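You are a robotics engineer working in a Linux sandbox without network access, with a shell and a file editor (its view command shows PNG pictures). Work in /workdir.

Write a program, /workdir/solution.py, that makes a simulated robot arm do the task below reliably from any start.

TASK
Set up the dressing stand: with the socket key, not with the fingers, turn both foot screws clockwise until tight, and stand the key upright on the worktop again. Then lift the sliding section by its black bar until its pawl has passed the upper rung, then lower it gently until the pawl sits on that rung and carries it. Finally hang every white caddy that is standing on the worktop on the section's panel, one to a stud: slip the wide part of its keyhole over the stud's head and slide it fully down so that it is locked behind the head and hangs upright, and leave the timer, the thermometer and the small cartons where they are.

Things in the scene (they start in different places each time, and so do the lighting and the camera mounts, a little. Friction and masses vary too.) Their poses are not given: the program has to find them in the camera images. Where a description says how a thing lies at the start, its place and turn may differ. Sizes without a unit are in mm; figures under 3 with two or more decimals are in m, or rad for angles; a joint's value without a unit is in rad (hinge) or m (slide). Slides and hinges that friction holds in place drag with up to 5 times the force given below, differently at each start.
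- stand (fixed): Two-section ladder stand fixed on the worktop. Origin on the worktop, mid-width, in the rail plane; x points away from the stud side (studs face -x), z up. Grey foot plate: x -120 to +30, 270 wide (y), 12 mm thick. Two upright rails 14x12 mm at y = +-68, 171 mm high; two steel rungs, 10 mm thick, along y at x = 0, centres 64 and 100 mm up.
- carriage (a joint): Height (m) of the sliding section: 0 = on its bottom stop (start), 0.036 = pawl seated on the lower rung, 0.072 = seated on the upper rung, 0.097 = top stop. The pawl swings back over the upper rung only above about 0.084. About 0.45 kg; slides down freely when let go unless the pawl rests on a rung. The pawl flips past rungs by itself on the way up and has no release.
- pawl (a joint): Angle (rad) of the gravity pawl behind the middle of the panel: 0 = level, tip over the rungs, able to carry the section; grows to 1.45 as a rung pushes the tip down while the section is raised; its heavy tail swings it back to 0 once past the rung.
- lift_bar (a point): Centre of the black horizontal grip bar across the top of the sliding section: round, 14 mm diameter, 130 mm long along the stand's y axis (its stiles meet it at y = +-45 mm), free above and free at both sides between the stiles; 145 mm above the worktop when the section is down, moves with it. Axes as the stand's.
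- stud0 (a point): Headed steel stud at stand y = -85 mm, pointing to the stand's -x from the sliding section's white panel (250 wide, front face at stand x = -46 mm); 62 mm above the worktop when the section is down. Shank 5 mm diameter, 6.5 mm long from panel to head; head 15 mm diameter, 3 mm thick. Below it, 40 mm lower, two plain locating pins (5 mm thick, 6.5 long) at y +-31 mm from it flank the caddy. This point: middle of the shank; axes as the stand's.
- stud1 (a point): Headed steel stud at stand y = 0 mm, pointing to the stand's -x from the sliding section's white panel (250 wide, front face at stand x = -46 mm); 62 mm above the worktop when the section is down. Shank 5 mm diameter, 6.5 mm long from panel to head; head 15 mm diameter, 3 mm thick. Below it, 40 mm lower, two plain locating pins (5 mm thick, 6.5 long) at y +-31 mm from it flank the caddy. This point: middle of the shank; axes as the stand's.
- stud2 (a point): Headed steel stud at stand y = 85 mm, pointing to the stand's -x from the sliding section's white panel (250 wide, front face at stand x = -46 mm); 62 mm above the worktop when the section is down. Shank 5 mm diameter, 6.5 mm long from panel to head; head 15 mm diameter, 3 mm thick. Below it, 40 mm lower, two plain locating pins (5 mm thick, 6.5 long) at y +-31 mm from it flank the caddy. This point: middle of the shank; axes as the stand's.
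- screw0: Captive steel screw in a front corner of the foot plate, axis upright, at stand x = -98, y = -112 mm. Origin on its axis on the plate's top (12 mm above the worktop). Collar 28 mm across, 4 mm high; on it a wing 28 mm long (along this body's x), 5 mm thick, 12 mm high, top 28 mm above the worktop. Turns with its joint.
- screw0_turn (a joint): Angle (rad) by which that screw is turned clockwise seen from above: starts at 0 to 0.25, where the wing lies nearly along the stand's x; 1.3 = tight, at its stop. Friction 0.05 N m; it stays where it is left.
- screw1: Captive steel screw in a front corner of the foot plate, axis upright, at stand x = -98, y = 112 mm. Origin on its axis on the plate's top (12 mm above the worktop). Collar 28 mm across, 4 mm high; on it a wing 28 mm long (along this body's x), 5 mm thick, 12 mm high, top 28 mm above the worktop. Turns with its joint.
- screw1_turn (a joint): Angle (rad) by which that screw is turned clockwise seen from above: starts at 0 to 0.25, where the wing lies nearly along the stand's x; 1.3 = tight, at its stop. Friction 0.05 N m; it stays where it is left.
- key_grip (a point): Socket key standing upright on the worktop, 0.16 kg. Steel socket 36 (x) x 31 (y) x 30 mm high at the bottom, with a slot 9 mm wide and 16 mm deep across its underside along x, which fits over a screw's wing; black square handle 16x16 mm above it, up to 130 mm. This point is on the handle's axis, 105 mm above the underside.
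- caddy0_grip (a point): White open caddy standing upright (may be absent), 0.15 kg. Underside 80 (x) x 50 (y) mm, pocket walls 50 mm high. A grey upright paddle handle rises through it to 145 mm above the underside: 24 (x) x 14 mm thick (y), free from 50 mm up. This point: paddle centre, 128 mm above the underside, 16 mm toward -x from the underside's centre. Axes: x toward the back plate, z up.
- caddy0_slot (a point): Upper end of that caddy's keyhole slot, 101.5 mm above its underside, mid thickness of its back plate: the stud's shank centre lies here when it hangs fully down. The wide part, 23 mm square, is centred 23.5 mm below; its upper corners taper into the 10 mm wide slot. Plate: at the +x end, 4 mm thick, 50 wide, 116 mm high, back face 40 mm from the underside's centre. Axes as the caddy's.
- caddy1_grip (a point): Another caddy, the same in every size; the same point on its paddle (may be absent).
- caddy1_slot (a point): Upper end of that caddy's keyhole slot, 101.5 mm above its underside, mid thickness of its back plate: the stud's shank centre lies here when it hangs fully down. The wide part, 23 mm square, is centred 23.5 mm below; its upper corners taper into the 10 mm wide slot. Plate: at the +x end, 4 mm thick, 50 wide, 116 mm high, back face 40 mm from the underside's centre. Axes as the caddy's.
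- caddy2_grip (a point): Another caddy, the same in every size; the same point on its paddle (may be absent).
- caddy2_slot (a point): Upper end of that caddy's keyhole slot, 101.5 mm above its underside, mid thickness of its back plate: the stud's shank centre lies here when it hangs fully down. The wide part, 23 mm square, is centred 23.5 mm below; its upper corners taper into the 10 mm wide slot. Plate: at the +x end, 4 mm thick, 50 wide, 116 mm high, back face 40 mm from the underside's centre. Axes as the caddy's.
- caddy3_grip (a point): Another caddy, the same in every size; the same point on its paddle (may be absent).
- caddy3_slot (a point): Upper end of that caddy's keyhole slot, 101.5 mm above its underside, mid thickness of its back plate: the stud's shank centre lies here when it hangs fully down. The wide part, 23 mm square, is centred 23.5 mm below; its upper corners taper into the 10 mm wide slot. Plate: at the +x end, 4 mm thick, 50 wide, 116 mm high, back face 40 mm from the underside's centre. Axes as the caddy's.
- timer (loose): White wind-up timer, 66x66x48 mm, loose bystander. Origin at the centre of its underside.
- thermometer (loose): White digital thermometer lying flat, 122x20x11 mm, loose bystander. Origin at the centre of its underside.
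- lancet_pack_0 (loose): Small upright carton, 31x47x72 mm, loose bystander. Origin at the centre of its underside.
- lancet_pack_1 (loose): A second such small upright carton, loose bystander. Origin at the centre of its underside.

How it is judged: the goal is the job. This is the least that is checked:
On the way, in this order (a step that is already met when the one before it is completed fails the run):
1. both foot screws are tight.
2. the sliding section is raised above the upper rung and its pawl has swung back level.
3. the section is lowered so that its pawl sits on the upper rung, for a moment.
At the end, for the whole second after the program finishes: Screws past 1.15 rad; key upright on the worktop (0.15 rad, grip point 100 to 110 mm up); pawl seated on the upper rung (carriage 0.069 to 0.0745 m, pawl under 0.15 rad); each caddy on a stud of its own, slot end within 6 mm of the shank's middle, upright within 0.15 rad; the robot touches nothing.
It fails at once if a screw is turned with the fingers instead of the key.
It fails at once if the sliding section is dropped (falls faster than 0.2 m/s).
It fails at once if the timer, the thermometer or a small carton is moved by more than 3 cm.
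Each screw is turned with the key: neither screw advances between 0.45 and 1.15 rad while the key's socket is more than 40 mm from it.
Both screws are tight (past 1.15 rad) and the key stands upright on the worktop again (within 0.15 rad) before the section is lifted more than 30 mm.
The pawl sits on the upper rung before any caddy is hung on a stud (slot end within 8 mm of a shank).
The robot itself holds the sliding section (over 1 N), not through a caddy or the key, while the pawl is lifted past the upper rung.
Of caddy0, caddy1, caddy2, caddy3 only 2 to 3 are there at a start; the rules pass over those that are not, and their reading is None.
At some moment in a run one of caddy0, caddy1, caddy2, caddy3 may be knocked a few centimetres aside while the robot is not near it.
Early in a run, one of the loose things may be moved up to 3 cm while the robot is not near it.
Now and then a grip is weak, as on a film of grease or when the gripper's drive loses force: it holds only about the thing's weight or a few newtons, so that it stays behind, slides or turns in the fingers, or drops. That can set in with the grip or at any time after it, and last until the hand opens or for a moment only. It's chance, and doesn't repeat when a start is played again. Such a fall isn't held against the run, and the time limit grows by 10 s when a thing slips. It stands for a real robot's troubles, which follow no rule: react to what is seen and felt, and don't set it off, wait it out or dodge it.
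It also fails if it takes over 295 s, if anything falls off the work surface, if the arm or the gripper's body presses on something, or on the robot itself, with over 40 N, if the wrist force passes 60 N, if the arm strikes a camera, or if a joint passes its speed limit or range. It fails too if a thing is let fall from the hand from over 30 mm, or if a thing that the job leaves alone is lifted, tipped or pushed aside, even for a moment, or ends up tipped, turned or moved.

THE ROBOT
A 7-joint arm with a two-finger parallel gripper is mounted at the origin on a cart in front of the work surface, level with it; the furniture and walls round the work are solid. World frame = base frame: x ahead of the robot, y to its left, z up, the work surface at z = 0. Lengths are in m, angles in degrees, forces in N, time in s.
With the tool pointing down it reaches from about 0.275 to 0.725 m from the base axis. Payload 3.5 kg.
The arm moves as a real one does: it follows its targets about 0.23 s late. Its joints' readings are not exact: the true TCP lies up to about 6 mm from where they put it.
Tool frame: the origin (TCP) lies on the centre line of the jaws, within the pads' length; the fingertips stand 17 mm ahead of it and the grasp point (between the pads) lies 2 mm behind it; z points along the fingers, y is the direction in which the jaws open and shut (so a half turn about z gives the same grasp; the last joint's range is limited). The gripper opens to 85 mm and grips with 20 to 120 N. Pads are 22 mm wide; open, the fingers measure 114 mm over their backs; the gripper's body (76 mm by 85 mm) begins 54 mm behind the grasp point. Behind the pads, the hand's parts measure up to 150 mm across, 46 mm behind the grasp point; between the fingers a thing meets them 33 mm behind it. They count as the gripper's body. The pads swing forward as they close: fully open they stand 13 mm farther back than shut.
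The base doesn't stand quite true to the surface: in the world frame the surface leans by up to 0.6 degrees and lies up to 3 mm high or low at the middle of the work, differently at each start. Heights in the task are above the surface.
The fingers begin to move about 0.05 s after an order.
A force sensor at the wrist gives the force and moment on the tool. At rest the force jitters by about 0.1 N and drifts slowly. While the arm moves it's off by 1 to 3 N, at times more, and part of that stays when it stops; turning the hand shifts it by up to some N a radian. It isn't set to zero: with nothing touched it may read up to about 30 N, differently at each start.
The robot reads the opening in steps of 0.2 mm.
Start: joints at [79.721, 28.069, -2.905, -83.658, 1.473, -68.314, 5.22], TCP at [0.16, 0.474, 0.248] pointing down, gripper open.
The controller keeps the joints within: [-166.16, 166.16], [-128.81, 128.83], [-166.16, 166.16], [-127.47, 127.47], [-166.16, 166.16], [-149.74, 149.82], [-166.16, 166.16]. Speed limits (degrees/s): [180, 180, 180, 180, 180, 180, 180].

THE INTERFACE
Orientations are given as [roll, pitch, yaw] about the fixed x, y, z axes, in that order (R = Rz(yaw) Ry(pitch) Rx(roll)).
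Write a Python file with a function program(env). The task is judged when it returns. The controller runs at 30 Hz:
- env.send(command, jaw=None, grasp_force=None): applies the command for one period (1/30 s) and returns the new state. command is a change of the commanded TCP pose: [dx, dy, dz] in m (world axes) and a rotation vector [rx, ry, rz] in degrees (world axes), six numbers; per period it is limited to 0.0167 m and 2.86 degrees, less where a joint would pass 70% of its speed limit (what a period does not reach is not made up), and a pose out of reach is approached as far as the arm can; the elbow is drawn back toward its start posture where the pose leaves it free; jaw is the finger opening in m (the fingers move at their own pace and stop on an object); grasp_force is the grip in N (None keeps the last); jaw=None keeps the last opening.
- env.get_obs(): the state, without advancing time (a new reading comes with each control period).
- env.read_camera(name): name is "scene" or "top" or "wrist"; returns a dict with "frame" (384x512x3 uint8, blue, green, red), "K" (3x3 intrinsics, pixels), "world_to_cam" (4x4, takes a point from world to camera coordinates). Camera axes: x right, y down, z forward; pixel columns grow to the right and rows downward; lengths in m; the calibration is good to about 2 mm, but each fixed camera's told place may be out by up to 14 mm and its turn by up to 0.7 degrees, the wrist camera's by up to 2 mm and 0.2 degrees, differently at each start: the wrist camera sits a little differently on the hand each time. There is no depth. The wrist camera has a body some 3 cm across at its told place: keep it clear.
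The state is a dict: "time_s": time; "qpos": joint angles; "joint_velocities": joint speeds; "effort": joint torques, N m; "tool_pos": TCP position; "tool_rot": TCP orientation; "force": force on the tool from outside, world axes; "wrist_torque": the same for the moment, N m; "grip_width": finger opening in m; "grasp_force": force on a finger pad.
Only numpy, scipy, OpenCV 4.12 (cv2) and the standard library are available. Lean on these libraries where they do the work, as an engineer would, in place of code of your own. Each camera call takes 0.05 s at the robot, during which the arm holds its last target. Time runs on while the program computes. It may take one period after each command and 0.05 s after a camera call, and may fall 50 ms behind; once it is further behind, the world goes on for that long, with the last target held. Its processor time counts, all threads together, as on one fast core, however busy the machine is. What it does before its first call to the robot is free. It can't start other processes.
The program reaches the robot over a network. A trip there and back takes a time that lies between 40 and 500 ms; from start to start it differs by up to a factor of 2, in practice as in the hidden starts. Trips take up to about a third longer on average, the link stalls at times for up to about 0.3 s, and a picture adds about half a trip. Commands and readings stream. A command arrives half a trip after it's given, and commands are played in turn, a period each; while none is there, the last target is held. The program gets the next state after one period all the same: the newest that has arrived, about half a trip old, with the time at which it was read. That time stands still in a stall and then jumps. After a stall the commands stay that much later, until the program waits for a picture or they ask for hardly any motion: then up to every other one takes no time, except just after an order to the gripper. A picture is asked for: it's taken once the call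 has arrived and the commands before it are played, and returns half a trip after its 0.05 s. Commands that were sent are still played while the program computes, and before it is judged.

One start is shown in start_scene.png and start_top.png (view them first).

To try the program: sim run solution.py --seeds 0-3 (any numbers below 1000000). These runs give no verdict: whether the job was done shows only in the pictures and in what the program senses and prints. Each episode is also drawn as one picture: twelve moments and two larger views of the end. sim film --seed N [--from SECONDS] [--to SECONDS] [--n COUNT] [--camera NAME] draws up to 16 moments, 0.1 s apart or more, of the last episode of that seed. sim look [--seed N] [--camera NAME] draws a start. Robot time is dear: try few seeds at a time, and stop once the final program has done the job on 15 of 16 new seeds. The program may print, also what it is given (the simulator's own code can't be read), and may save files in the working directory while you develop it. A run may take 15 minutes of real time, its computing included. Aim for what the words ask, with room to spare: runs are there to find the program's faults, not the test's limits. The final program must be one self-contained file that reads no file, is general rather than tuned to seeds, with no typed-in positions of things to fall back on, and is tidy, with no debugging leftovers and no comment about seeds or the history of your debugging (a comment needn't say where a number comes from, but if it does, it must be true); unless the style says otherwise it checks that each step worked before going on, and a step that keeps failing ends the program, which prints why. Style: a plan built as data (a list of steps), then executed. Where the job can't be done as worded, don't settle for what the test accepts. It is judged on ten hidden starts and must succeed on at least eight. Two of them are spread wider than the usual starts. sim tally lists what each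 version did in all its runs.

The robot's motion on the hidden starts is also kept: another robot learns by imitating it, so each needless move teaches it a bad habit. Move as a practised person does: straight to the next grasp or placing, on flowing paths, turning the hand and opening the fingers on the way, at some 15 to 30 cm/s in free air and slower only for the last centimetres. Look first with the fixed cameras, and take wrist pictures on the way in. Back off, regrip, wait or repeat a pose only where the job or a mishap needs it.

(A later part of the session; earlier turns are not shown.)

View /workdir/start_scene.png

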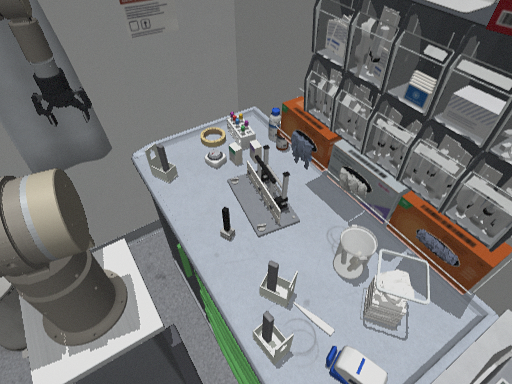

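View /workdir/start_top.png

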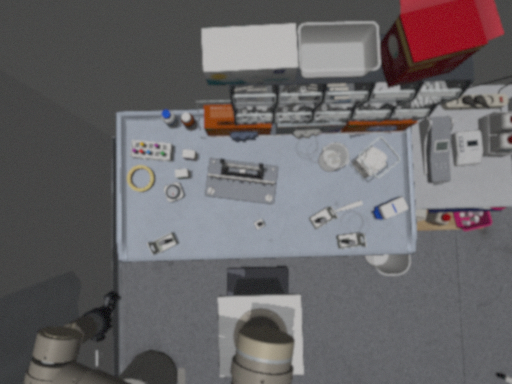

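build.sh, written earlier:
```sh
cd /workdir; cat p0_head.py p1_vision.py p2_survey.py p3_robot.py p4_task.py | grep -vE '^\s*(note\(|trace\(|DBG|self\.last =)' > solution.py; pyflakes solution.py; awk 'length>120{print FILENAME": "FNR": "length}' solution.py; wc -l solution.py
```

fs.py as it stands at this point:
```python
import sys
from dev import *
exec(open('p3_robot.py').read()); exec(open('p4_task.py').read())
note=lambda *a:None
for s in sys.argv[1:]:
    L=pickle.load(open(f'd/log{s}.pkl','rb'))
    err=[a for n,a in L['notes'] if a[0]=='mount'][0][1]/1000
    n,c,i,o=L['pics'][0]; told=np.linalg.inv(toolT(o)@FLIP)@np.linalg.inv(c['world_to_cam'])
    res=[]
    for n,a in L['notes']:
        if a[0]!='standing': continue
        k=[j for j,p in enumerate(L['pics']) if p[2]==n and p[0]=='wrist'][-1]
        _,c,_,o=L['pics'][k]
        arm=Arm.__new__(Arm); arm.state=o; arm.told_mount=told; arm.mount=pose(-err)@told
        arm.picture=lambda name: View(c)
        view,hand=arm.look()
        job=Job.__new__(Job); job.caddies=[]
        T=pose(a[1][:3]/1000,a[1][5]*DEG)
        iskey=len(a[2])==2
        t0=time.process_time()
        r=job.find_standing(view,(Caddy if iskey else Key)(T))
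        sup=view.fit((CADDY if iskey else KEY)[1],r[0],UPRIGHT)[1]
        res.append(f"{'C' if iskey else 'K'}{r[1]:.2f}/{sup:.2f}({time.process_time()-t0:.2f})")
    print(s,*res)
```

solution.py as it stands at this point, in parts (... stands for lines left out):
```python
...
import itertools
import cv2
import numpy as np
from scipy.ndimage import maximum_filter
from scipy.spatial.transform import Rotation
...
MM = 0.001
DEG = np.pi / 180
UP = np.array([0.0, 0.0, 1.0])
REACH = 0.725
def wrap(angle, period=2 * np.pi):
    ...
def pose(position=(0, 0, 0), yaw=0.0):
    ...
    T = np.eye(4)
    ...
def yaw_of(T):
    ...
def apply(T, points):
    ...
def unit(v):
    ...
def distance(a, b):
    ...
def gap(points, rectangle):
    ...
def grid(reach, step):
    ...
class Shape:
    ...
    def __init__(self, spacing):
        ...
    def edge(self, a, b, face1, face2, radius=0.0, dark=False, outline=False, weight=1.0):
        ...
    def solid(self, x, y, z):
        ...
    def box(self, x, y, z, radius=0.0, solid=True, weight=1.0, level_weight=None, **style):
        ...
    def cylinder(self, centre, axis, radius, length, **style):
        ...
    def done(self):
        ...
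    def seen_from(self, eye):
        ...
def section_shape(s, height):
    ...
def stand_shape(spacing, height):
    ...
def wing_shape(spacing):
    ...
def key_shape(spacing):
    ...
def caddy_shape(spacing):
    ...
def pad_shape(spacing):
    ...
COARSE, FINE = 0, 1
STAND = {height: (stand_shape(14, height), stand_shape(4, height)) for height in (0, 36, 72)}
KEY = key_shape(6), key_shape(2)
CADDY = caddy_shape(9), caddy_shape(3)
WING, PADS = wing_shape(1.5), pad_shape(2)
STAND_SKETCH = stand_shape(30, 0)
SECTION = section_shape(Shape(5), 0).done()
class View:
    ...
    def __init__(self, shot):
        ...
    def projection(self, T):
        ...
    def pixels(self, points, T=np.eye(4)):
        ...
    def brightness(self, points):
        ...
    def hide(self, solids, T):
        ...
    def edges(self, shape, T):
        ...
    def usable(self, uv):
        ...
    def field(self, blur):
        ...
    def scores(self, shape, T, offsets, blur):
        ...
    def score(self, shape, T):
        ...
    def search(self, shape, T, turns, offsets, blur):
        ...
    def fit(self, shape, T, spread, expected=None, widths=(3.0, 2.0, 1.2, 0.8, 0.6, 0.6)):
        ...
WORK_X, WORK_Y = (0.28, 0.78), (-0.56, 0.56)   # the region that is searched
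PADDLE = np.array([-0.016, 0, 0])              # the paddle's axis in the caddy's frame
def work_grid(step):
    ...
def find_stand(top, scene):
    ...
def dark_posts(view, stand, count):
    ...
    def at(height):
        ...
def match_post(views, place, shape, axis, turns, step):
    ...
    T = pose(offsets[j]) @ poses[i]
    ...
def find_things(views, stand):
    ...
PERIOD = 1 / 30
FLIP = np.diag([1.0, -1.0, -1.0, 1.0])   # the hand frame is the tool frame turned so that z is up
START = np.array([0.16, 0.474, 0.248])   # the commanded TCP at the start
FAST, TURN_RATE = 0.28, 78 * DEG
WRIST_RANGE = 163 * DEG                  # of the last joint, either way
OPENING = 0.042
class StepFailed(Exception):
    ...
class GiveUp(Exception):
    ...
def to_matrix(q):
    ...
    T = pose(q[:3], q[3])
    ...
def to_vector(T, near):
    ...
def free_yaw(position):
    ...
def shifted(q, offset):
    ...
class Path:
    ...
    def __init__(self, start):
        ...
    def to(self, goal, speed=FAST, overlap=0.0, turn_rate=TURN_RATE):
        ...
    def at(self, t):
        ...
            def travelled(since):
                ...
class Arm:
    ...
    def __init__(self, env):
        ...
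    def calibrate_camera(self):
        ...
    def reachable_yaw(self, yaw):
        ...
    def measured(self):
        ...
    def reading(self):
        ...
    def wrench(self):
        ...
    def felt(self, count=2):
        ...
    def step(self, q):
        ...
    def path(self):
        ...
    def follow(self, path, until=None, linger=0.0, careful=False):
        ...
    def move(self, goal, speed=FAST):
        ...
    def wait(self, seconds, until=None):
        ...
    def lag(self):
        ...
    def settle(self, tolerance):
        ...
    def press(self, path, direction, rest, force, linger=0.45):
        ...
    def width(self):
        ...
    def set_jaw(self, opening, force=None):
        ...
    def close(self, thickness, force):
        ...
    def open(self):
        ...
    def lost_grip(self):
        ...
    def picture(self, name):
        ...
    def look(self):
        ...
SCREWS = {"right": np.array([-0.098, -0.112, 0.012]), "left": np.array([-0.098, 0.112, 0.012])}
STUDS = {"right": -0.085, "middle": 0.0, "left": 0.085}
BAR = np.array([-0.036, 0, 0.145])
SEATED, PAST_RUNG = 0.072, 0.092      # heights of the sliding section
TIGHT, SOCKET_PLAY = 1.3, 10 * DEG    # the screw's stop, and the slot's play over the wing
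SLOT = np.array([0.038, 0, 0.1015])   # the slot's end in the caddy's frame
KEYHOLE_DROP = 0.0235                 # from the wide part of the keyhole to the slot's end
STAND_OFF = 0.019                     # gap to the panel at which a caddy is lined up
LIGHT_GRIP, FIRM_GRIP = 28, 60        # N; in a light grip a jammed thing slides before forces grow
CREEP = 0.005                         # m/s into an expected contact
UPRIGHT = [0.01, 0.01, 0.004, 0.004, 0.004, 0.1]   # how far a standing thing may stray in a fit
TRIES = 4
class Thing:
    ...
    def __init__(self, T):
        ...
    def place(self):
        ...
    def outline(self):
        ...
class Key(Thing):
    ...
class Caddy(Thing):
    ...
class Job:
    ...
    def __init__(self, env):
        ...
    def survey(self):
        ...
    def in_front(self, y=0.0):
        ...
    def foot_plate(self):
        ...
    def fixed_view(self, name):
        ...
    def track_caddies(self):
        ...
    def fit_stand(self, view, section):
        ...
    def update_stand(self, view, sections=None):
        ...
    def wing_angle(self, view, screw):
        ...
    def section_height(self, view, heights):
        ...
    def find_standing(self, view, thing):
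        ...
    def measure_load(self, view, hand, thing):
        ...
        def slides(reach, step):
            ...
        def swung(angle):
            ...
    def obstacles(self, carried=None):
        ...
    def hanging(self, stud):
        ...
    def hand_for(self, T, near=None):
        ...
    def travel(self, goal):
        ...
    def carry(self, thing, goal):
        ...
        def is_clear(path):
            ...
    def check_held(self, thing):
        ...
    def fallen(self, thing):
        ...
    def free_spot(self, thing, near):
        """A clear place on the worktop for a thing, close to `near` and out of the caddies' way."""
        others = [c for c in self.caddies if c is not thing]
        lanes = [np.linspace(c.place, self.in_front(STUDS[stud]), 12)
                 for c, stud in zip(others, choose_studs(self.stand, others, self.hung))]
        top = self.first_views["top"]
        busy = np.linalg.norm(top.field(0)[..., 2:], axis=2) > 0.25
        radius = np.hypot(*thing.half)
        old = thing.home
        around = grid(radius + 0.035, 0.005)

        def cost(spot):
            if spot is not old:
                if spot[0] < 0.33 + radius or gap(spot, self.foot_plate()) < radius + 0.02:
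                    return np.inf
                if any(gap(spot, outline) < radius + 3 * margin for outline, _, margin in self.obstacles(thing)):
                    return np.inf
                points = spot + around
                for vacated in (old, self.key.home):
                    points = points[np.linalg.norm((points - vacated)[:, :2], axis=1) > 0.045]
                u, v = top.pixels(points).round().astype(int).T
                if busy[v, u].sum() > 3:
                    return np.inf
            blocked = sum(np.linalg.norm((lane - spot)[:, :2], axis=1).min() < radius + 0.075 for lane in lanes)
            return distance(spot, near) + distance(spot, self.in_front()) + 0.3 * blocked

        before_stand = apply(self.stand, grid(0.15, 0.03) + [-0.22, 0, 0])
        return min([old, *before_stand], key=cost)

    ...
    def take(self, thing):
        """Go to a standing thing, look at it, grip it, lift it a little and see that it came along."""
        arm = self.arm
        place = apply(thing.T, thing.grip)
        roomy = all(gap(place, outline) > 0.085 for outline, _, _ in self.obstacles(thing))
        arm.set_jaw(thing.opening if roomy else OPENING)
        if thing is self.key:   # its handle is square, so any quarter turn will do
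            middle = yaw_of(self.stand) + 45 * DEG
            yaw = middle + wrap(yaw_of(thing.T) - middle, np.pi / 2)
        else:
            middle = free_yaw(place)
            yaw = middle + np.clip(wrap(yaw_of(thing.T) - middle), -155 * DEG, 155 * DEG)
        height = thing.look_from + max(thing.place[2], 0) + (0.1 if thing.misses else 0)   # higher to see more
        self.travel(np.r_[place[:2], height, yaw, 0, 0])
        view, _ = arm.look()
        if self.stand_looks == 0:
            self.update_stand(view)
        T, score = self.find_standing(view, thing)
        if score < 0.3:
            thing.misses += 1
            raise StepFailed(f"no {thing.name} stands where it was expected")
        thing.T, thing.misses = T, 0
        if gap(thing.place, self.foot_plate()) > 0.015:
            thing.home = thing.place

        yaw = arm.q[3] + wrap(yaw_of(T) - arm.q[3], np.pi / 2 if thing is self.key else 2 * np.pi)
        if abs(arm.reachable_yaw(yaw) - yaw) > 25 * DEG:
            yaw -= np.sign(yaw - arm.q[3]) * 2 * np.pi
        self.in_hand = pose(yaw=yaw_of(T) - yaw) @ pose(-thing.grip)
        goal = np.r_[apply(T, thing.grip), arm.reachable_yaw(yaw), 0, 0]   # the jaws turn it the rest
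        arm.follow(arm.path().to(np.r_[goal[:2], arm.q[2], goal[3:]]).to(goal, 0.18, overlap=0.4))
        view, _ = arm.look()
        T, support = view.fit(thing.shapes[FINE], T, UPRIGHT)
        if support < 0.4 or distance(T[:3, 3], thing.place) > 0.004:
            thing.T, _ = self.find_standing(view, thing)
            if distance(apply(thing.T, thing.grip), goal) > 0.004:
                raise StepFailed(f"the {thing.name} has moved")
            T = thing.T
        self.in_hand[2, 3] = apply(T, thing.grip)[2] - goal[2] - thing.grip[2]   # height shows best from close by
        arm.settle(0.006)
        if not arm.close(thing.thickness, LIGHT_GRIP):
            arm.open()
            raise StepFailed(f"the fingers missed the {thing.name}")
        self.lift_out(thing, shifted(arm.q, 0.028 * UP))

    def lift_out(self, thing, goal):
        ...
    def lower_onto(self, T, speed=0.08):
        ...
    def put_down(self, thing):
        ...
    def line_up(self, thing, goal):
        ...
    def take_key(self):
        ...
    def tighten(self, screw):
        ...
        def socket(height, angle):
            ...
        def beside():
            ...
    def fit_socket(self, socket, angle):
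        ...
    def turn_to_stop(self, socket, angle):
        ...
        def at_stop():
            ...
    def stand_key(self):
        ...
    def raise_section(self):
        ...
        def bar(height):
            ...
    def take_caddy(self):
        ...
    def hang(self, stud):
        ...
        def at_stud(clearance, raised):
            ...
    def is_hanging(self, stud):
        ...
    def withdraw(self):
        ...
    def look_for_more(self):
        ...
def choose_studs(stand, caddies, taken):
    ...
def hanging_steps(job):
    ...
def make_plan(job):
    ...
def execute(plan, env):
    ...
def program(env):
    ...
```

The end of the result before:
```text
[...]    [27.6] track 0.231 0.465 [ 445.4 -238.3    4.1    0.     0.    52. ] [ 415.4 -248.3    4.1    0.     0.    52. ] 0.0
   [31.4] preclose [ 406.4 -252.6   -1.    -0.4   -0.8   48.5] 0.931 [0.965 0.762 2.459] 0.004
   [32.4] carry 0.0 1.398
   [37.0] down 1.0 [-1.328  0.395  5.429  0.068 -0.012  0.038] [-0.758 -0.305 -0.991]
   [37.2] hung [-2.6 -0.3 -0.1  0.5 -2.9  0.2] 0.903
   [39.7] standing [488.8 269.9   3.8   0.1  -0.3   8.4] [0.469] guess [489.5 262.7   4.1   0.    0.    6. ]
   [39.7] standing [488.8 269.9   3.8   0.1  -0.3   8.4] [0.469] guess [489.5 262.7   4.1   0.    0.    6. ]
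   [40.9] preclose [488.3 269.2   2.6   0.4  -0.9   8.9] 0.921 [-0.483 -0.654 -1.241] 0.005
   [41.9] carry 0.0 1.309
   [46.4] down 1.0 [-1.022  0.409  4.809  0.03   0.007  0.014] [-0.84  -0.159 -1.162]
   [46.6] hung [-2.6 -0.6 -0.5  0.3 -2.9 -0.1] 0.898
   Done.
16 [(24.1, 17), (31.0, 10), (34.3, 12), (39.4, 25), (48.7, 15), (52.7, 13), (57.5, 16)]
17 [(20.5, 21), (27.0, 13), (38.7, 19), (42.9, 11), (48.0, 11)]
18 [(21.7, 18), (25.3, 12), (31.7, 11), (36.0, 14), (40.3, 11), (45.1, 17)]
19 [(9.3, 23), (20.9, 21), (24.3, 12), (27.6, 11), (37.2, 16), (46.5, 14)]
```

```bash
cd /workdir && python3 - <<'P'
s=open('p4_task.py').read()
def rep(a,b,n=1):
    global s
    assert s.count(a)==n,(a,s.count(a))
    s=s.replace(a,b)
rep('''        if gap(thing.place, self.foot_plate()) > 0.015:
            thing.home = thing.place
''','')
rep('''   # height shows best from close by
''','''   # height shows best from close by
        if gap(T[:3, 3], self.foot_plate()) > 0.015:
            thing.home = T[:3, 3]
''')
rep('''        return min([old, *before_stand], key=cost)''','''        before_stand[:, 2] = self.key.home[2]
        return min([old, *before_stand], key=cost)''')
open('p4_task.py','w').write(s)
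P
bash build.sh; ls pics | tail -8; sed -n '/^# -* the job/,/# ---- moving/p' solution.py
```

```text
1364 solution.py
film_43_16.png
film_43_17.png
film_43_18.png
film_43_19.png
look_1.png
look_2.png
part_0_4.png
part_1_4.png
# ------------------------------------------------------------------------------------- the job

SCREWS = {"right": np.array([-0.098, -0.112, 0.012]), "left": np.array([-0.098, 0.112, 0.012])}
STUDS = {"right": -0.085, "middle": 0.0, "left": 0.085}
BAR = np.array([-0.036, 0, 0.145])
SEATED, PAST_RUNG = 0.072, 0.092      # heights of the sliding section
TIGHT, SOCKET_PLAY = 1.3, 10 * DEG    # the screw's stop, and the slot's play over the wing
SLOT = np.array([0.038, 0, 0.1015])   # the slot's end in the caddy's frame
KEYHOLE_DROP = 0.0235                 # from the wide part of the keyhole to the slot's end
STAND_OFF = 0.019                     # gap to the panel at which a caddy is lined up
LIGHT_GRIP, FIRM_GRIP = 28, 60        # N; in a light grip a jammed thing slides before forces grow
CREEP = 0.005                         # m/s into an expected contact
UPRIGHT = [0.01, 0.01, 0.004, 0.004, 0.004, 0.1]   # how far a standing thing may stray in a fit
TRIES = 4


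class Thing:
    """Something that the hand carries, and where it was last known to stand."""

    def __init__(self, T):
        self.T = T
        self.home = T[:3, 3]   # where it was last taken from
        self.misses = 0        # looks in a row that have not found it

    @property
    def place(self):
        return self.T[:3, 3]

    @property
    def outline(self):
        return self.T, *self.half


class Key(Thing):
    name, shapes = "key", KEY
    half, height, thickness = (0.02, 0.02), 0.13, 0.016
    grip = 0.103 * UP        # where the TCP goes
    look_from = 0.19         # TCP height
    opening = 0.085
    carry_height = 0.04      # of the underside, to clear the screws


class Caddy(Thing):
    name, shapes = "caddy", CADDY
    half, height, thickness = (0.04, 0.025), 0.145, 0.014
    grip = PADDLE + 0.12 * UP
    look_from = 0.205
    opening = OPENING
    carry_height = 0.08      # of the underside, to clear the timer and the cartons


class Job:
    """What is known of the scene, and the steps that change it."""

    def __init__(self, env):
        self.arm = Arm(env)
        self.section = 0          # height of the sliding section, mm
        self.wings = dict.fromkeys(SCREWS, 0.125)
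        self.tight = set()        # names of the screws that are tight
        self.hung = []            # names of the studs in use
        self.empty = []           # places where a caddy seemed to stand but did not
        self.in_hand = None       # pose of the carried thing in the hand frame
        self.survey()

    # ---- looking with the fixed cameras

    def survey(self):
        """Find the stand, the key and the caddies."""
        scene, top = (self.arm.picture(name) for name in ("scene", "top"))
        in_top, in_scene, score = find_stand(top, scene)
        if score < 0.25:
            raise GiveUp("the stand was not found")
        self.stand = pose((in_top[:3, 3] + in_scene[:3, 3]) / 2, yaw_of(in_top))
        self.stand_looks = 0   # how often the wrist camera has measured it
        for view, T in ((scene, in_scene), (top, in_top)):
            view.camera = pose(self.stand[:3, 3] - T[:3, 3]) @ view.camera
        self.first_views = {"scene": scene, "top": top}
        caddies, key = find_things((scene, top), self.stand)
        if key is None:
            raise GiveUp("the key was not found")
        self.key = Key(key)
        self.caddies = sorted(map(Caddy, caddies), key=lambda c: distance(c.place, self.in_front()))

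    def in_front(self, y=0.0):
        """The place before the panel where a caddy is lined up."""
        return apply(self.stand, [-0.102 - STAND_OFF, y, 0])

    def foot_plate(self):
        return self.stand @ pose((-0.045, 0, 0)), 0.075, 0.135

    def fixed_view(self, name):
        view = self.arm.picture(name)
        view.camera = self.first_views[name].camera
        return view

    def track_caddies(self):
        """See from above whether a caddy has been knocked aside."""
        if not self.caddies:
            return
        top, shape = self.fixed_view("top"), CADDY[COARSE]
        for caddy in self.caddies:
            _, here = top.search(shape, caddy.T, [0], grid(0.016, 0.004), 1)
            if here < 0.38:
                T, there = top.search(shape, caddy.T, np.arange(-36, 37, 12) * DEG, grid(0.09, 0.005), 1)
                taken = any(distance(T[:3, 3], c.place) < 0.05 for c in self.caddies if c is not caddy)
                if there > max(0.38, here + 0.1) and not taken:
                    caddy.T = T

    # ---- looking with the wrist camera

    def fit_stand(self, view, section):
        """The stand's pose in a picture, if its section is at this height, and the share of edges found."""
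        coarse, fine = STAND[section]
        if view.usable(view.edges(coarse, self.stand)[1]).sum() < 20:
            return self.stand, 0.0
        if self.stand_looks == 0:
            T, _ = view.search(coarse, self.stand, np.arange(-3, 3.1, 1.5) * DEG, grid(0.03, 0.003), 2)
            heights, spread = (-0.005, 0, 0.005), [0.01, 0.01, 0.004, 0.008, 0.008, 0.03]
        elif self.stand_looks == 1:
            T, heights, spread = self.stand, (-0.003, 0, 0.003), [0.01, 0.01, 0.002, 0.004, 0.004, 0.02]
        else:
            T, heights, spread = self.stand, (0,), [0.005, 0.005, 0.0008, 0.002, 0.002, 0.01]
        starts = [T] + [view.search(coarse, T, [0], grid(0.007, 0.001) + z * UP, 1)[0] for z in heights]
        fits = [view.fit(fine, start, spread, expected=T) for start in starts]
        return max(fits, key=lambda fit: fit[1])

    def update_stand(self, view, sections=None):
        """Measure the stand anew, and if need be the height of its section. Returns whether that worked."""
        T, support, section = max(((*self.fit_stand(view, h), h) for h in sections or [self.section]),
                                  key=lambda fit: fit[1])
        if support < 0.45:
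            return False
        if self.stand_looks == 0:   # the fixed cameras are out by about as much everywhere
            correction = pose(T[:3, 3] - self.stand[:3, 3])
            for thing in self.caddies + ([] if self.arm.holding else [self.key]):
                thing.T = correction @ thing.T
            for fixed in self.first_views.values():
                fixed.camera = correction @ fixed.camera
        self.stand, self.section = T, section
        self.stand_looks += 1
        return True

    def wing_angle(self, view, screw):
        """How far a screw is turned, or None if that cannot be seen."""
        angles = np.arange(-0.08, 1.42, 0.04)
        base = self.stand @ pose(SCREWS[screw])
        scores = np.array([view.scores(WING, base @ pose(yaw=-a), grid(0.001, 0.0005), 0).max() for a in angles])
        T, _ = view.fit(WING, base @ pose(yaw=-angles[scores.argmax()]), [0.0006] * 3 + [0.001, 0.001, 0.1],
                        widths=(1.2, 0.8, 0.6))
        return np.clip(-yaw_of(np.linalg.inv(base) @ T), 0.03, TIGHT) if scores.max() > 0.15 else None

    def section_height(self, view, heights):
        """Which of some heights (m) the sliding section is at."""
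        scores = view.scores(SECTION, self.stand, np.outer(heights, self.stand[:3, 2]), 1)
        return heights[scores.argmax()]

    def find_standing(self, view, thing):
        """Look for an upright thing near its last place. Returns its pose and how clear the match is."""
        coarse, fine = thing.shapes
        square = isinstance(thing, Key)
        near = (0.035, np.arange(0, 90, 10)) if square else (0.035, np.arange(-24, 25, 8))
        wide = (0.1, np.arange(0, 90 if square else 360, 10))
        found = []
        for reach, turns in (near, wide):
            T, _ = view.search(coarse, thing.T, turns * DEG, grid(reach, 0.004), 2.5)
            T, _ = view.search(coarse, T, np.arange(-6, 7, 3) * DEG, grid(0.005, 0.00125), 1)
            fits = [view.fit(fine, T @ pose(yaw=turn), UPRIGHT)[0] for turn in (0, np.pi / 2)[:1 + square]]
            found += [(T, view.score(fine, T)) for T in fits
                      if all(distance(T[:3, 3], c.place) > 0.04 for c in self.caddies if c is not thing)]
            if found and max(score for _, score in found) > (0.38 if square else 0.48):
                break
        return max(found, key=lambda f: f[1], default=(thing.T, 0.0))

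    def measure_load(self, view, hand, thing):
        """Measure how a thing sits in the fingers. Returns how far it has slipped (inf if unseen)."""
        coarse, fine = thing.shapes
        along_pads, along_jaws = np.abs(self.in_hand[:2, :3])   # in the thing's own axes
        spread = np.r_[0.003 * along_pads + 0.001 * along_jaws + 0.002 * UP, 0.004 + 0.012 * along_jaws]

        def slides(reach, step):
            xs, zs = np.arange(-reach, reach + 0.1, step), np.arange(-36, 9, 1.5 * step)
            return np.array([(x, 0, z) for x in xs for z in zs]) * MM @ hand[:3, :3].T

        def swung(angle):
            return hand @ to_matrix([0, 0, 0, 0, 0, angle]) @ self.in_hand

        starts = [swung(0), view.search(fine, swung(0), [0], slides(6, 0.75), 1)[0]]
        fits = [view.fit(fine, T, spread) for T in starts]
        if max(support for _, support in fits) < 0.8:
            found = [view.search(coarse, swung(angle), [0], slides(9, 1.5), 1) for angle in np.arange(-24, 25, 2) * DEG]
            fits += [view.fit(fine, T, 2 * spread) for T, _ in sorted(found, key=lambda f: -f[1])[:2]]
        scores = [view.score(fine, T) for T, _ in fits]
        scores[0] += 0.015
        T, support = fits[np.argmax(scores)]
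        found = np.linalg.inv(hand) @ T
        if support < 0.4:
            return np.inf
        slip = np.linalg.norm(found[:3, 3] - self.in_hand[:3, 3])
        self.in_hand = found
        return slip

    # ---- moving
```

```bash
cd /workdir && python3 - <<'P'
import pickle,numpy as np
for s in range(4,20):
    try: L=pickle.load(open(f'd/log{s}.pkl','rb'))
    except: continue
    o=L['pics'][0][3]; tr=L['trace']
    still=[np.array(o2['tool_pos'])-q[:3] for (q,o2),(q0,_) in zip(tr[25:],tr) if np.linalg.norm(q-q0)<0.004]
    print(s,(np.array(o['tool_pos'])*1000).round(2),np.round(o['tool_rot'],2),np.round(o['qpos'],2)[:3],(np.mean(still,0)*1000).round(2) if still else '')
P
```

View /workdir/pics/film_43_16.png

```text
4 [157.77 471.37 246.06] [-179.94    0.39   71.46] [79.72 28.07 -2.8 ] [-0.28 -0.14 -1.92]
5 [158.45 474.32 248.03] [-1.799e+02  2.000e-02  7.146e+01] [79.72 28.07 -2.8 ] [-0.36 -0.2  -2.49]
6 [158.38 474.34 248.03] [-1.799e+02  2.000e-02  7.147e+01] [79.72 28.07 -2.8 ] [-0.37 -0.11 -2.93]
7 [158.37 473.52 244.17] [-179.97    0.46   71.45] [79.72 28.52 -2.81] [-0.38 -0.09 -0.31]
8 [158.42 474.32 248.03] [-1.799e+02  2.000e-02  7.146e+01] [79.72 28.07 -2.81] [-0.34 -0.2  -0.36]
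9 [158.26 473.55 244.21] [-179.96    0.46   71.46] [79.72 28.51 -2.81] [-0.19 -0.27 -2.02]
10 [158.19 473.55 244.12] [-179.96    0.47   71.47] [79.73 28.52 -2.8 ] [-0.26 -0.16 -1.19]
11 [157.84 471.35 246.07] [-179.94    0.39   71.45] [79.72 28.07 -2.81] [-0.49 -0.17 -1.16]
12 [158.48 474.3  248.04] [-1.799e+02  2.000e-02  7.146e+01] [79.72 28.07 -2.81] [-0.29 -0.19 -1.37]
13 [157.78 471.38 246.06] [-179.94    0.38   71.46] [79.72 28.07 -2.8 ] [-0.47 -0.43 -2.55]
14 [158.33 473.51 244.18] [-179.96    0.46   71.46] [79.72 28.51 -2.81] [-0.36 -0.19 -1.93]
15 [158.47 474.31 248.03] [-1.799e+02  2.000e-02  7.146e+01] [79.72 28.07 -2.81] [-0.48 -0.23 -1.26]
16 [158.44 474.32 248.03] [-1.799e+02  2.000e-02  7.146e+01] [79.72 28.07 -2.81] [-0.38 -0.27 -1.16]
17 [158.33 473.52 244.15] [-179.96    0.46   71.46] [79.72 28.52 -2.81] [-0.48 -0.08 -2.52]
18 [158.54 474.28 248.04] [-1.799e+02  2.000e-02  7.145e+01] [79.71 28.07 -2.81] [-0.55 -0.12 -1.54]
19 [158.48 474.31 248.04] [-1.799e+02  2.000e-02  7.146e+01] [79.72 28.07 -2.81] [-0.61 -0.03 -1.72]
```

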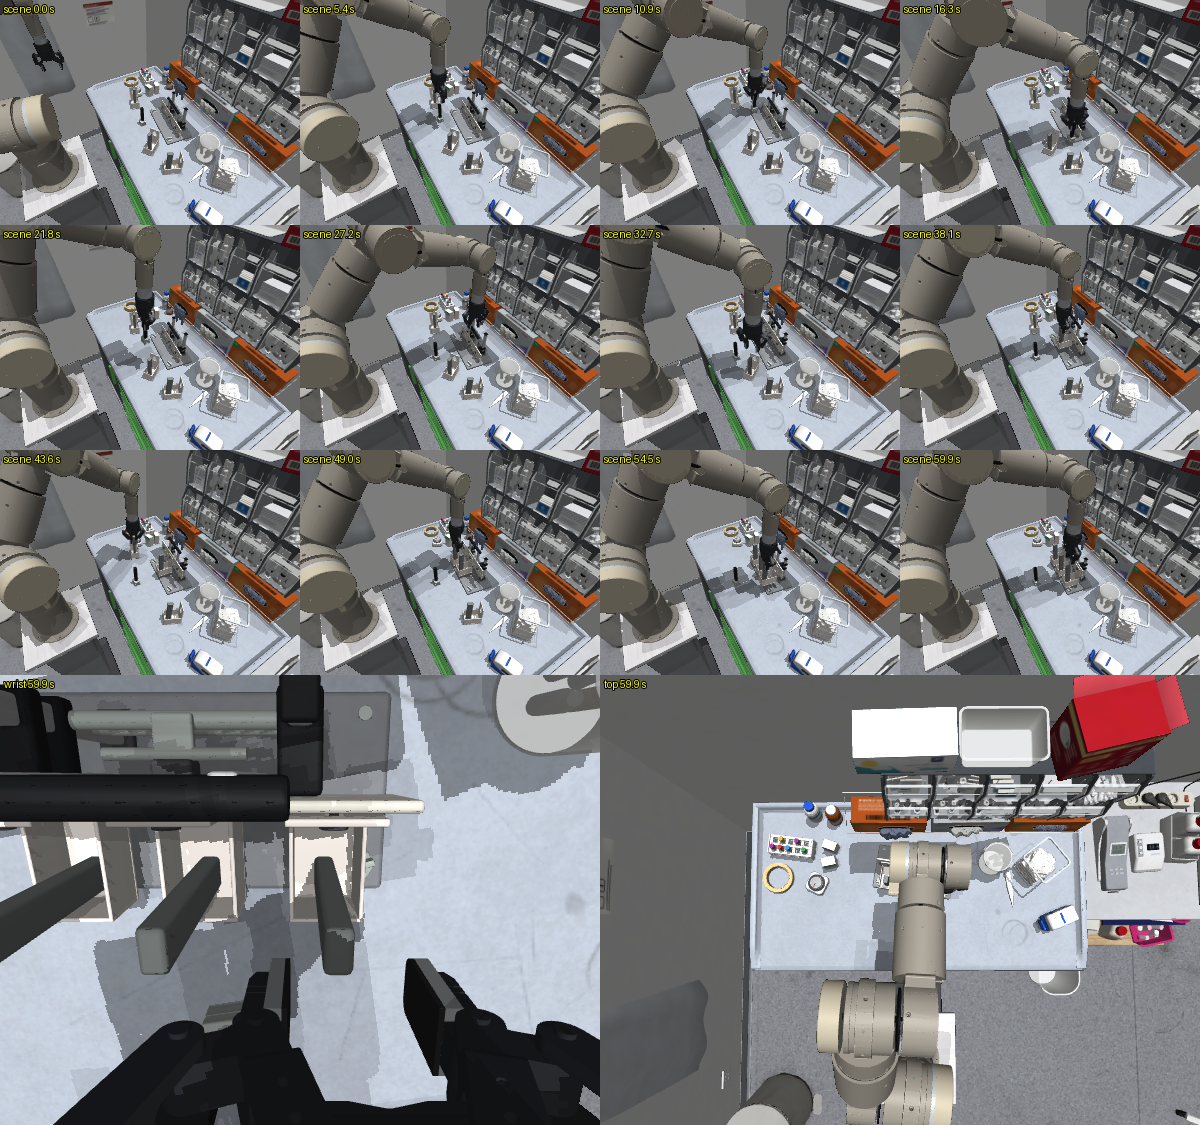

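```bash
cd /workdir && python3 - <<'P'
s=open('p4_task.py').read()
a="angles = np.arange(-0.08, 1.42, 0.04)"
assert a in s
s=s.replace(a,"angles = np.arange(-0.08, min(self.wings[screw] + 0.3, TIGHT + 0.12), 0.04)")
open('p4_task.py','w').write(s)
P
bash build.sh; sed -n '/# ---- moving/,/def take(self/p;/# ---- the steps/,$p' solution.py
```

```text
1364 solution.py
    # ---- moving

    def obstacles(self, carried=None):
        """What stands in the way: outline, height, and the margin to keep."""
        things = [(c.outline, c.height, 0.022) for c in self.caddies if c is not carried]
        things.append(((self.stand @ pose((-0.008, 0, 0)), 0.038, 0.125), max(0.171, 0.152 + self.section * MM), 0.012))
        things += [((self.hanging(stud), *Caddy.half), 0.178, 0.012) for stud in self.hung]
        if carried is not self.key:
            things.append((self.key.outline, self.key.height, 0.015))
        return things

    def hanging(self, stud):
        """The pose of a caddy that hangs on a stud."""
        return self.stand @ pose((-0.086, STUDS[stud], 0.062 + SEATED - 0.1015))

    def hand_for(self, T, near=None):
        """The hand pose that puts the carried thing at T."""
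        return to_vector(T @ np.linalg.inv(self.in_hand), self.arm.q[3] if near is None else near)

    def travel(self, goal):
        """Move the empty hand to a pose: up out of the work, across, and down to it."""
        start = self.arm.q
        line = np.linspace(start[:3], goal[:3], 20)
        level = max([goal[2], 0.19] + [top + 0.04 for outline, top, _ in self.obstacles()
                                       if gap(line, outline).min() < 0.048])
        path = self.arm.path()
        if start[2] < level - 0.005:
            path.to(np.r_[start[:2], level, start[3:]])
        path.to(np.r_[goal[:2], level, goal[3:]], overlap=0.28).to(goal, overlap=0.5)
        self.arm.follow(path)

    def carry(self, thing, goal):
        """Carry a thing to a hand pose on the quickest clear path."""
        arm = self.arm
        start, drop = arm.q, self.stand[2, 3] - self.in_hand[2, 3]
        outward = -self.stand[:3, 0] * [1, 1, 0]
        paths = []
        detours = [(0, 0), *itertools.product((0.7, 0.35, 0.0), (0.05, 0.1, 0.16))]   # where on the way, how far out
        for height, (share, swing) in itertools.product((thing.carry_height, 0.145, 0.16, 0.195, 0.25), detours):
            level = max(height + drop, start[2], goal[2])
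            path = arm.path().to(np.r_[start[:2], level, start[3:]])
            above = np.r_[goal[:2], level, goal[3:]]
            if swing:
                path.to(shifted((1 - share) * path.goal + share * above, swing * outward), overlap=0.3)
            path.to(above, overlap=0.35 if swing else 0.3).to(goal, overlap=0.35)
            paths.append((path.end + 4 * height, path))
        corners = [(x * thing.half[0], y * thing.half[1], 0) for x in (-1, -0.5, 0, 0.5, 1) for y in (-1, 0, 1)]
        x, y, _ = apply(self.in_hand, corners).T
        obstacles = self.obstacles(thing)

        def is_clear(path):
            q = path.at(np.linspace(0, path.end, 50))
            c, s = np.cos(q[:, 3:4]), np.sin(q[:, 3:4])
            points = np.stack([q[:, :1] + c * x - s * y, q[:, 1:2] + s * x + c * y, 0 * c * x], axis=2)
            for outline, top, margin in obstacles:
                room = gap(points, outline).min(1)
                needed = min(margin, room[0] - 0.004, room[-1] - 0.004)
                if ((room < needed) & (q[:, 2] - drop < top + 0.01)).any():
                    return False
            return np.hypot(q[:, 0], q[:, 1]).min() > 0.29

        path = next((path for _, path in sorted(paths, key=lambda p: p[0]) if is_clear(path)), None)
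        if path is None:
            raise GiveUp(f"there is no clear way to carry the {thing.name}")
        arm.follow(path, until=arm.lost_grip)
        self.check_held(thing)

    def check_held(self, thing):
        if self.arm.lost_grip():
            raise self.fallen(thing)

    def fallen(self, thing):
        """Note that a thing has fallen below the hand. Returns the failure to raise."""
        T = self.arm.measured() @ self.in_hand
        floor = self.stand[2, 3] + (0.012 if gap(T[:3, 3], self.foot_plate()) == 0 else 0)
        thing.T = pose(np.r_[T[:2, 3], floor], yaw_of(T))
        self.arm.open()
        return StepFailed(f"the {thing.name} fell out of the hand")

    def free_spot(self, thing, near):
        """A clear place on the worktop for a thing, close to `near` and out of the caddies' way."""
        others = [c for c in self.caddies if c is not thing]
        lanes = [np.linspace(c.place, self.in_front(STUDS[stud]), 12)
                 for c, stud in zip(others, choose_studs(self.stand, others, self.hung))]
        top = self.first_views["top"]
        busy = np.linalg.norm(top.field(0)[..., 2:], axis=2) > 0.25
        radius = np.hypot(*thing.half)
        old = thing.home
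        around = grid(radius + 0.035, 0.005)

        def cost(spot):
            if spot is not old:
                if spot[0] < 0.33 + radius or gap(spot, self.foot_plate()) < radius + 0.02:
                    return np.inf
                if any(gap(spot, outline) < radius + 3 * margin for outline, _, margin in self.obstacles(thing)):
                    return np.inf
                points = spot + around
                for vacated in (old, self.key.home):
                    points = points[np.linalg.norm((points - vacated)[:, :2], axis=1) > 0.045]
                u, v = top.pixels(points).round().astype(int).T
                if busy[v, u].sum() > 3:
                    return np.inf
            blocked = sum(np.linalg.norm((lane - spot)[:, :2], axis=1).min() < radius + 0.075 for lane in lanes)
            return distance(spot, near) + distance(spot, self.in_front()) + 0.3 * blocked

        before_stand = apply(self.stand, grid(0.15, 0.03) + [-0.22, 0, 0])
        before_stand[:, 2] = self.key.home[2]
        return min([old, *before_stand], key=cost)

    # ---- taking and putting down

    def take(self, thing):
    # ---- the steps

    def take_key(self):
        self.take(self.key)

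    def tighten(self, screw):
        arm, key = self.arm, self.key
        if not arm.holding:
            self.take(key)
        if screw in self.tight:
            return
        slot_along_pads = abs(self.in_hand[0, 0]) > 0.7

        def socket(height, angle):
            """The hand pose with the socket `height` above the worktop, over a wing at `angle`."""
            T = self.stand @ pose(np.r_[SCREWS[screw][:2], height], -angle)
            wanted = yaw_of(T) + (0 if slot_along_pads else np.pi / 2)
            choices = [self.hand_for(T @ pose(yaw=half_turn), wanted) for half_turn in (0, np.pi)]
            return min(choices, key=lambda q: abs(q[3] - wanted))

        def beside():
            """Short of the screw, so that the camera sees its wing past the socket."""
            q = socket(key.carry_height, self.wings[screw])
            return shifted(q, -0.024 * to_matrix(q)[:3, 0])

        angle = self.wing_angle(self.line_up(key, beside), screw)
        if angle is not None and angle > TIGHT - 0.05:
            self.tight.add(screw)
            return
        angle = self.wings[screw] = self.wings[screw] if angle is None else angle

        depth = self.fit_socket(socket, angle)
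        stopped, reached = self.turn_to_stop(lambda a: socket(depth, a), angle)
        self.wings[screw] = np.clip(reached - SOCKET_PLAY, angle, TIGHT)
        slack = reached - SOCKET_PLAY / 2
        arm.move(socket(depth, slack))
        if abs(arm.width() - key.thickness) > 0.003:
            key.T = self.stand @ pose(SCREWS[screw] + 0.004 * UP, -self.wings[screw])
            arm.open()
            raise StepFailed("the key turned in the fingers")
        if stopped and abs(reached - TIGHT - SOCKET_PLAY) < 0.07:
            self.tight.add(screw)
        self.lift_out(key, socket(0.045, slack))
        if screw not in self.tight:
            raise StepFailed("the screw's stop was not felt")

    def fit_socket(self, socket, angle):
        """Lower the socket over a wing, feeling to either side if it lands on top. Returns its height."""
        arm, rest = self.arm, self.arm.felt(4)
        across = (self.stand @ pose(yaw=-angle))[:3, 1]
        for aside in (0, 0.0013, -0.0013):
            over, entered, down = (shifted(socket(height, angle), aside * across) for height in (0.0315, 0.0255, 0.02))
            path = arm.path().to(over).to(entered, 0.011, overlap=0.05).to(down, 0.025, overlap=0.15)
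            if not arm.press(path, -UP, rest, 5, linger=0.2):
                return 0.02
            height = arm.reading()[2] - socket(0, angle)[2] + 0.002
            if height < 0.026:
                return height
            arm.move(shifted(arm.q, 0.003 * UP))
            arm.wait(0.6, lambda: arm.felt()[2] < rest[2] + 2)
        raise StepFailed("the socket did not go over the wing")

    def turn_to_stop(self, socket, angle):
        """Turn the key clockwise until the screw stops it. Returns whether it did, and the key's angle."""
        arm = self.arm
        zero, history = socket(0)[3], []

        def at_stop():
            turned, torque = zero - arm.reading()[3], arm.felt()[5]
            history.append((turned, torque))
            rise = torque - min(t for a, t in history if a > turned - 5 * DEG)   # the sensor drifts as the hand turns
            pried = arm.width() - self.key.thickness
            return (rise > 0.17 or pried > 0.0003) if turned > TIGHT + 0.05 else (rise > 0.8 or pried > 0.003)

        arm.set_jaw(0.0, FIRM_GRIP)
        path = arm.path().to(socket(max(angle, TIGHT + 0.08)), turn_rate=65 * DEG)
        path.to(socket(TIGHT + SOCKET_PLAY + 6 * DEG), turn_rate=14 * DEG, overlap=0.25)
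        stopped = arm.follow(path, at_stop, linger=0.4, careful=True)
        return stopped, history[-1][0]

    def stand_key(self):
        if not self.arm.holding:
            self.take(self.key)
        self.put_down(self.key)

    def raise_section(self):
        arm = self.arm
        arm.set_jaw(OPENING)
        across = np.pi / 2 * (1 if arm.q[3] > yaw_of(self.stand) else -1)

        def bar(height):
            return to_vector(self.stand @ pose(BAR + (height - 0.005) * UP, across), yaw_of(self.stand) + across)

        self.travel(bar(self.section * MM + 0.068))
        arm.settle(0.006)
        view, _ = arm.look()
        if not self.update_stand(view, list(STAND) if self.section else None):
            raise StepFailed("the stand is not where it was expected")
        if self.section == round(SEATED / MM):
            return
        arm.move(bar(self.section * MM - 0.001), 0.18)
        arm.settle(0.005)
        free = arm.felt(2)
        if not arm.close(0.014, 35):
            arm.open()
            raise StepFailed("the fingers missed the bar")

        slid = 0.0   # how far the bar has slid down in the fingers
        for speed in (0.11, 0.012):
            arm.press(arm.path().to(bar(PAST_RUNG + slid), speed), UP, free, 18, linger=0)
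            arm.settle(0.004)
            view, hand = arm.look()
            self.section = round(SEATED / MM)
            if arm.lost_grip():
                arm.open()
                raise StepFailed("the bar slid out of the fingers")
            lifted = hand[2, 3] - bar(0)[2]
            height = self.section_height(view, np.arange(lifted - 0.03, lifted + 0.006, MM))
            slid = lifted - height if lifted - height > 0.003 else 0.0
            if PAST_RUNG - slid > 0.087 or height > 0.087 or slid > 0.012:
                break

        for rung in (SEATED, 0.036, 0.0):
            if rung > height:
                continue
            path = arm.path().to(bar(rung + slid + 0.002), 0.05).to(bar(rung + slid - 0.006), CREEP, overlap=0.1)
            borne = arm.press(path, -UP, free, 1.5)
            if borne or arm.lost_grip():
                break
        else:
            raise GiveUp("nothing was felt to bear the sliding section")
        clean = not slid and abs(arm.reading()[2] - bar(SEATED)[2]) < 0.003
        arm.open()
        if not clean:
            raise StepFailed("the pawl was not felt to sit on the upper rung")
        self.track_caddies()

    def take_caddy(self):
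        """Take the next caddy. If two looks have shown none there, plan the rest anew without it."""
        if self.caddies[0].misses < 2:
            return self.take(self.caddies[0])
        self.empty.append(self.caddies.pop(0).place)
        return hanging_steps(self)

    def hang(self, stud):
        arm, caddy = self.arm, self.caddies[0]
        if not arm.holding:
            self.take(caddy)

        def at_stud(clearance, raised):
            """The hand pose with the caddy `clearance` off the panel and `raised` above where it hangs."""
            return self.hand_for(self.hanging(stud) @ pose((-clearance, 0, raised)), yaw_of(self.stand))

        self.line_up(caddy, lambda: at_stud(STAND_OFF, KEYHOLE_DROP))
        rest, inward = arm.felt(3), self.stand[:3, 0]
        for clearance in (0.0007, -0.0007):
            path = arm.path().to(at_stud(0.012, KEYHOLE_DROP), 0.05)
            path.to(at_stud(clearance, KEYHOLE_DROP), 0.022, overlap=0.15)
            if arm.press(path, inward, rest, 4, linger=0.15):
                if (at_stud(0, KEYHOLE_DROP) - arm.reading())[:3] @ inward > 0.003:
                    break
                clearance = (at_stud(0, KEYHOLE_DROP) - arm.q)[:3] @ inward
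            path = arm.path().to(at_stud(clearance, 0.0005), 0.03)
            path.to(at_stud(clearance, -0.006), 2 * CREEP, overlap=0.15)
            borne = arm.press(path, -UP, rest, 3)
            short = arm.reading()[2] - at_stud(0, 0)[2]
            if (borne and -0.0055 < short < 0.002) or arm.lost_grip() or self.is_hanging(stud):
                arm.open()
                if not self.is_hanging(stud):
                    raise self.fallen(caddy)
                self.caddies.remove(caddy)
                self.hung.append(stud)
                self.track_caddies()
                return
            arm.move(at_stud(clearance, KEYHOLE_DROP), 0.05)
        arm.move(at_stud(STAND_OFF, KEYHOLE_DROP), 0.05)
        raise StepFailed("the keyhole did not go over the stud")

    def is_hanging(self, stud):
        """See whether a caddy hangs fully down on a stud below the camera."""
        view, _ = self.arm.look()
        bar, panel = [(-44, -66, 138), (-28, 66, 152)], [(-46, -125, 14), (-40, 125, 82)]
        view.hide(np.array([bar, panel]) * MM + SEATED * UP, self.stand)
        slot, shape = self.hanging(stud) @ pose(SLOT), CADDY[FINE]
        out, sag = (0.001, 0) if self.arm.holding else (0.003, 3 * DEG)   # let go, it leans on the stud's head
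        starts = [slot @ to_matrix([-out, 0, z * MM, 0, 0, -sag]) @ pose(-SLOT) for z in (-32, -20, -10, 0, 10, 20)]
        fits = [view.fit(shape, T, [0.002, 0.002, 0.004, 0.01, 0.03, 0.02]) for T in starts]
        T, support = max(fits, key=lambda fit: view.score(shape, fit[0]))
        return support > 0.55 and -0.009 < apply(T, SLOT)[2] - slot[2, 3] < 0.004

    def withdraw(self):
        """Lift the hand clear of everything."""
        self.arm.move(shifted(self.arm.q, 0.07 * UP))
        self.arm.settle(0.004)

    def look_for_more(self):
        """Make sure that no caddy was overlooked. Returns the steps for any that was."""
        if len(self.hung) == len(STUDS):
            return []
        caddies, _ = find_things((self.fixed_view("scene"), self.fixed_view("top")), self.stand)
        self.caddies = [Caddy(T) for T in caddies
                        if all(gap(T[:3, 3], outline) > 0.02 for outline, _, _ in self.obstacles())
                        and all(distance(T[:3, 3], place) > 0.015 for place in self.empty)]
        del self.caddies[len(STUDS) - len(self.hung):]
        if self.caddies:
            return hanging_steps(self)
        if self.empty or len(self.hung) < 2:
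            raise GiveUp(f"{len(self.hung)} hung, and no further caddy was found standing")
        return []


def choose_studs(stand, caddies, taken):
    """A stud for each caddy, in order, so that none has to be carried past one that hangs."""
    free, chosen = [stud for stud in STUDS if stud not in taken], []
    on_left = [apply(np.linalg.inv(stand), caddy.place)[1] > 0 for caddy in caddies]
    for i, left in enumerate(on_left):
        from_its_side = free[::-1] if left else free
        chosen.append(from_its_side[on_left[i + 1:].count(left)])
        free.remove(chosen[-1])
    return chosen


def hanging_steps(job):
    steps = []
    for stud in choose_studs(job.stand, job.caddies, job.hung):
        steps += [("take a caddy", job.take_caddy, ()), (f"hang it on the {stud} stud", job.hang, (stud,))]
    return steps + [("withdraw", job.withdraw, ()), ("look for caddies left standing", job.look_for_more, ())]


def make_plan(job):
    """The job as a list of steps: (what it is called, what does it, its arguments)."""
    screws = sorted(SCREWS, key=lambda screw: distance(apply(job.stand, SCREWS[screw]), job.key.place))
    return [
        ("take the key", job.take_key, ()),
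        *((f"tighten the {screw} screw", job.tighten, (screw,)) for screw in screws),
        ("stand the key on the worktop", job.stand_key, ()),
        ("seat the section on the upper rung", job.raise_section, ()),
        *hanging_steps(job),
    ]


def execute(plan, env):
    """Do the steps in turn. A step that fails is tried again; one may return a new rest of the plan."""
    while plan:
        name, action, arguments = plan.pop(0)
        for _ in range(TRIES):
            print(f"{env.get_obs()['time_s']:6.1f} s  {name}")
            try:
                plan = action(*arguments) or plan
                break
            except StepFailed as failure:
                print(f"          failed: {failure}")
        else:
            raise GiveUp(f"could not {name} in {TRIES} tries")


def program(env):
    try:
        execute(make_plan(Job(env)), env)
        print("Done.")
    except GiveUp as reason:
        print(f"Stopped: {reason}.")
```

```bash
cd /workdir && python3 - <<'P'
s=open('p4_task.py').read()
def rep(a,b,n=1):
    global s
    assert s.count(a)==n,(a,s.count(a))
    s=s.replace(a,b)
rep("TRIES = 4","TRIES = 5")
rep("            return np.hypot(q[:, 0], q[:, 1]).min() > 0.29","            radii = np.hypot(q[:, 0], q[:, 1])   # keep off the arm's own base\n            return radii.min() > min(0.29, radii[0] - 0.004, radii[-1] - 0.004)")
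rep('''    def tighten(self, screw):
''','''    def tighten(self, screw):
        """Put the key over a screw's wing, turn it to its stop, and lift the key off."""
''')
rep('''    def raise_section(self):
''','''    def raise_section(self):
        """Lift the section by its bar past the upper rung, and lower it until the pawl bears it."""
''')
rep('''    def hang(self, stud):
''','''    def hang(self, stud):
        """Push the caddy's keyhole over a stud, slide it down, let go, and see that it hangs."""
''')
open('p4_task.py','w').write(s)
P
bash build.sh; sim run solution.py --seeds 100-103 | tee f1.txt
```

```text
1368 solution.py
seed 100: ran (48.05 s, 1.26 s of it while the program computed)
  peaks (forces smoothed over 0.04 s; joint_speed as a share of its limit): {'wrist_N': 21.85, 'joint_speed': 0.56}
  printed:
       0.9 s  take the key
       5.4 s  tighten the right screw
      11.4 s  tighten the left screw
      17.8 s  stand the key on the worktop
      20.0 s  seat the section on the upper rung
      26.3 s  take a caddy
      30.6 s  hang it on the left stud
      35.4 s  take a caddy
      39.9 s  hang it on the right stud
      45.1 s  withdraw
      45.9 s  look for caddies left standing
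    Done.
seed 101: ran (53.07 s, 1.43 s of it while the program computed)
  peaks (forces smoothed over 0.04 s; joint_speed as a share of its limit): {'wrist_N': 23.65, 'joint_speed': 0.53}
  printed:
       0.9 s  take the key
       5.6 s  tighten the left screw
      11.8 s  tighten the right screw
      17.8 s  stand the key on the worktop
      20.6 s  seat the section on the upper rung
      26.9 s  take a caddy
      33.5 s  hang it on the left stud
      39.9 s  take a caddy
      44.5 s  hang it on the right stud
      49.9 s  withdraw
      50.8 s  look for caddies left standing
    Done.
seed 102: ran (48.15 s, 1.6 s of it while the program computed)
  peaks (forces smoothed over 0.04 s; joint_speed as a share of its limit): {'wrist_N': 13.47, 'joint_speed': 0.54}
  printed:
       1.0 s  take the key
       5.2 s  tighten the left screw
      10.9 s  tighten the right screw
      17.1 s  stand the key on the worktop
      20.8 s  seat the section on the upper rung
      27.1 s  take a caddy
      30.9 s  hang it on the middle stud
      36.0 s  take a caddy
      40.3 s  hang it on the left stud
      45.3 s  withdraw
      46.1 s  look for caddies left standing
    Done.
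seed 103: ran (51.73 s, 0.88 s of it while the program computed)
  peaks (forces smoothed over 0.04 s; joint_speed as a share of its limit): {'wrist_N': 18.19, 'joint_speed': 0.51}
  printed:
       0.9 s  take the key
       6.2 s  tighten the right screw
      12.2 s  tighten the left screw
      19.2 s  stand the key on the worktop
      22.1 s  seat the section on the upper rung
      29.1 s  take a caddy
      33.4 s  hang it on the right stud
      38.3 s  take a caddy
      43.1 s  hang it on the left stud
      48.8 s  withdraw
      49.6 s  look for caddies left standing
    Done.
seed 100 drawn, picture: /workdir/pics/film_47_100.png
seed 101 drawn, picture: /workdir/pics/film_47_101.png
seed 102 drawn, picture: /workdir/pics/film_47_102.png
seed 103 drawn, picture: /workdir/pics/film_47_103.png
4 run
```

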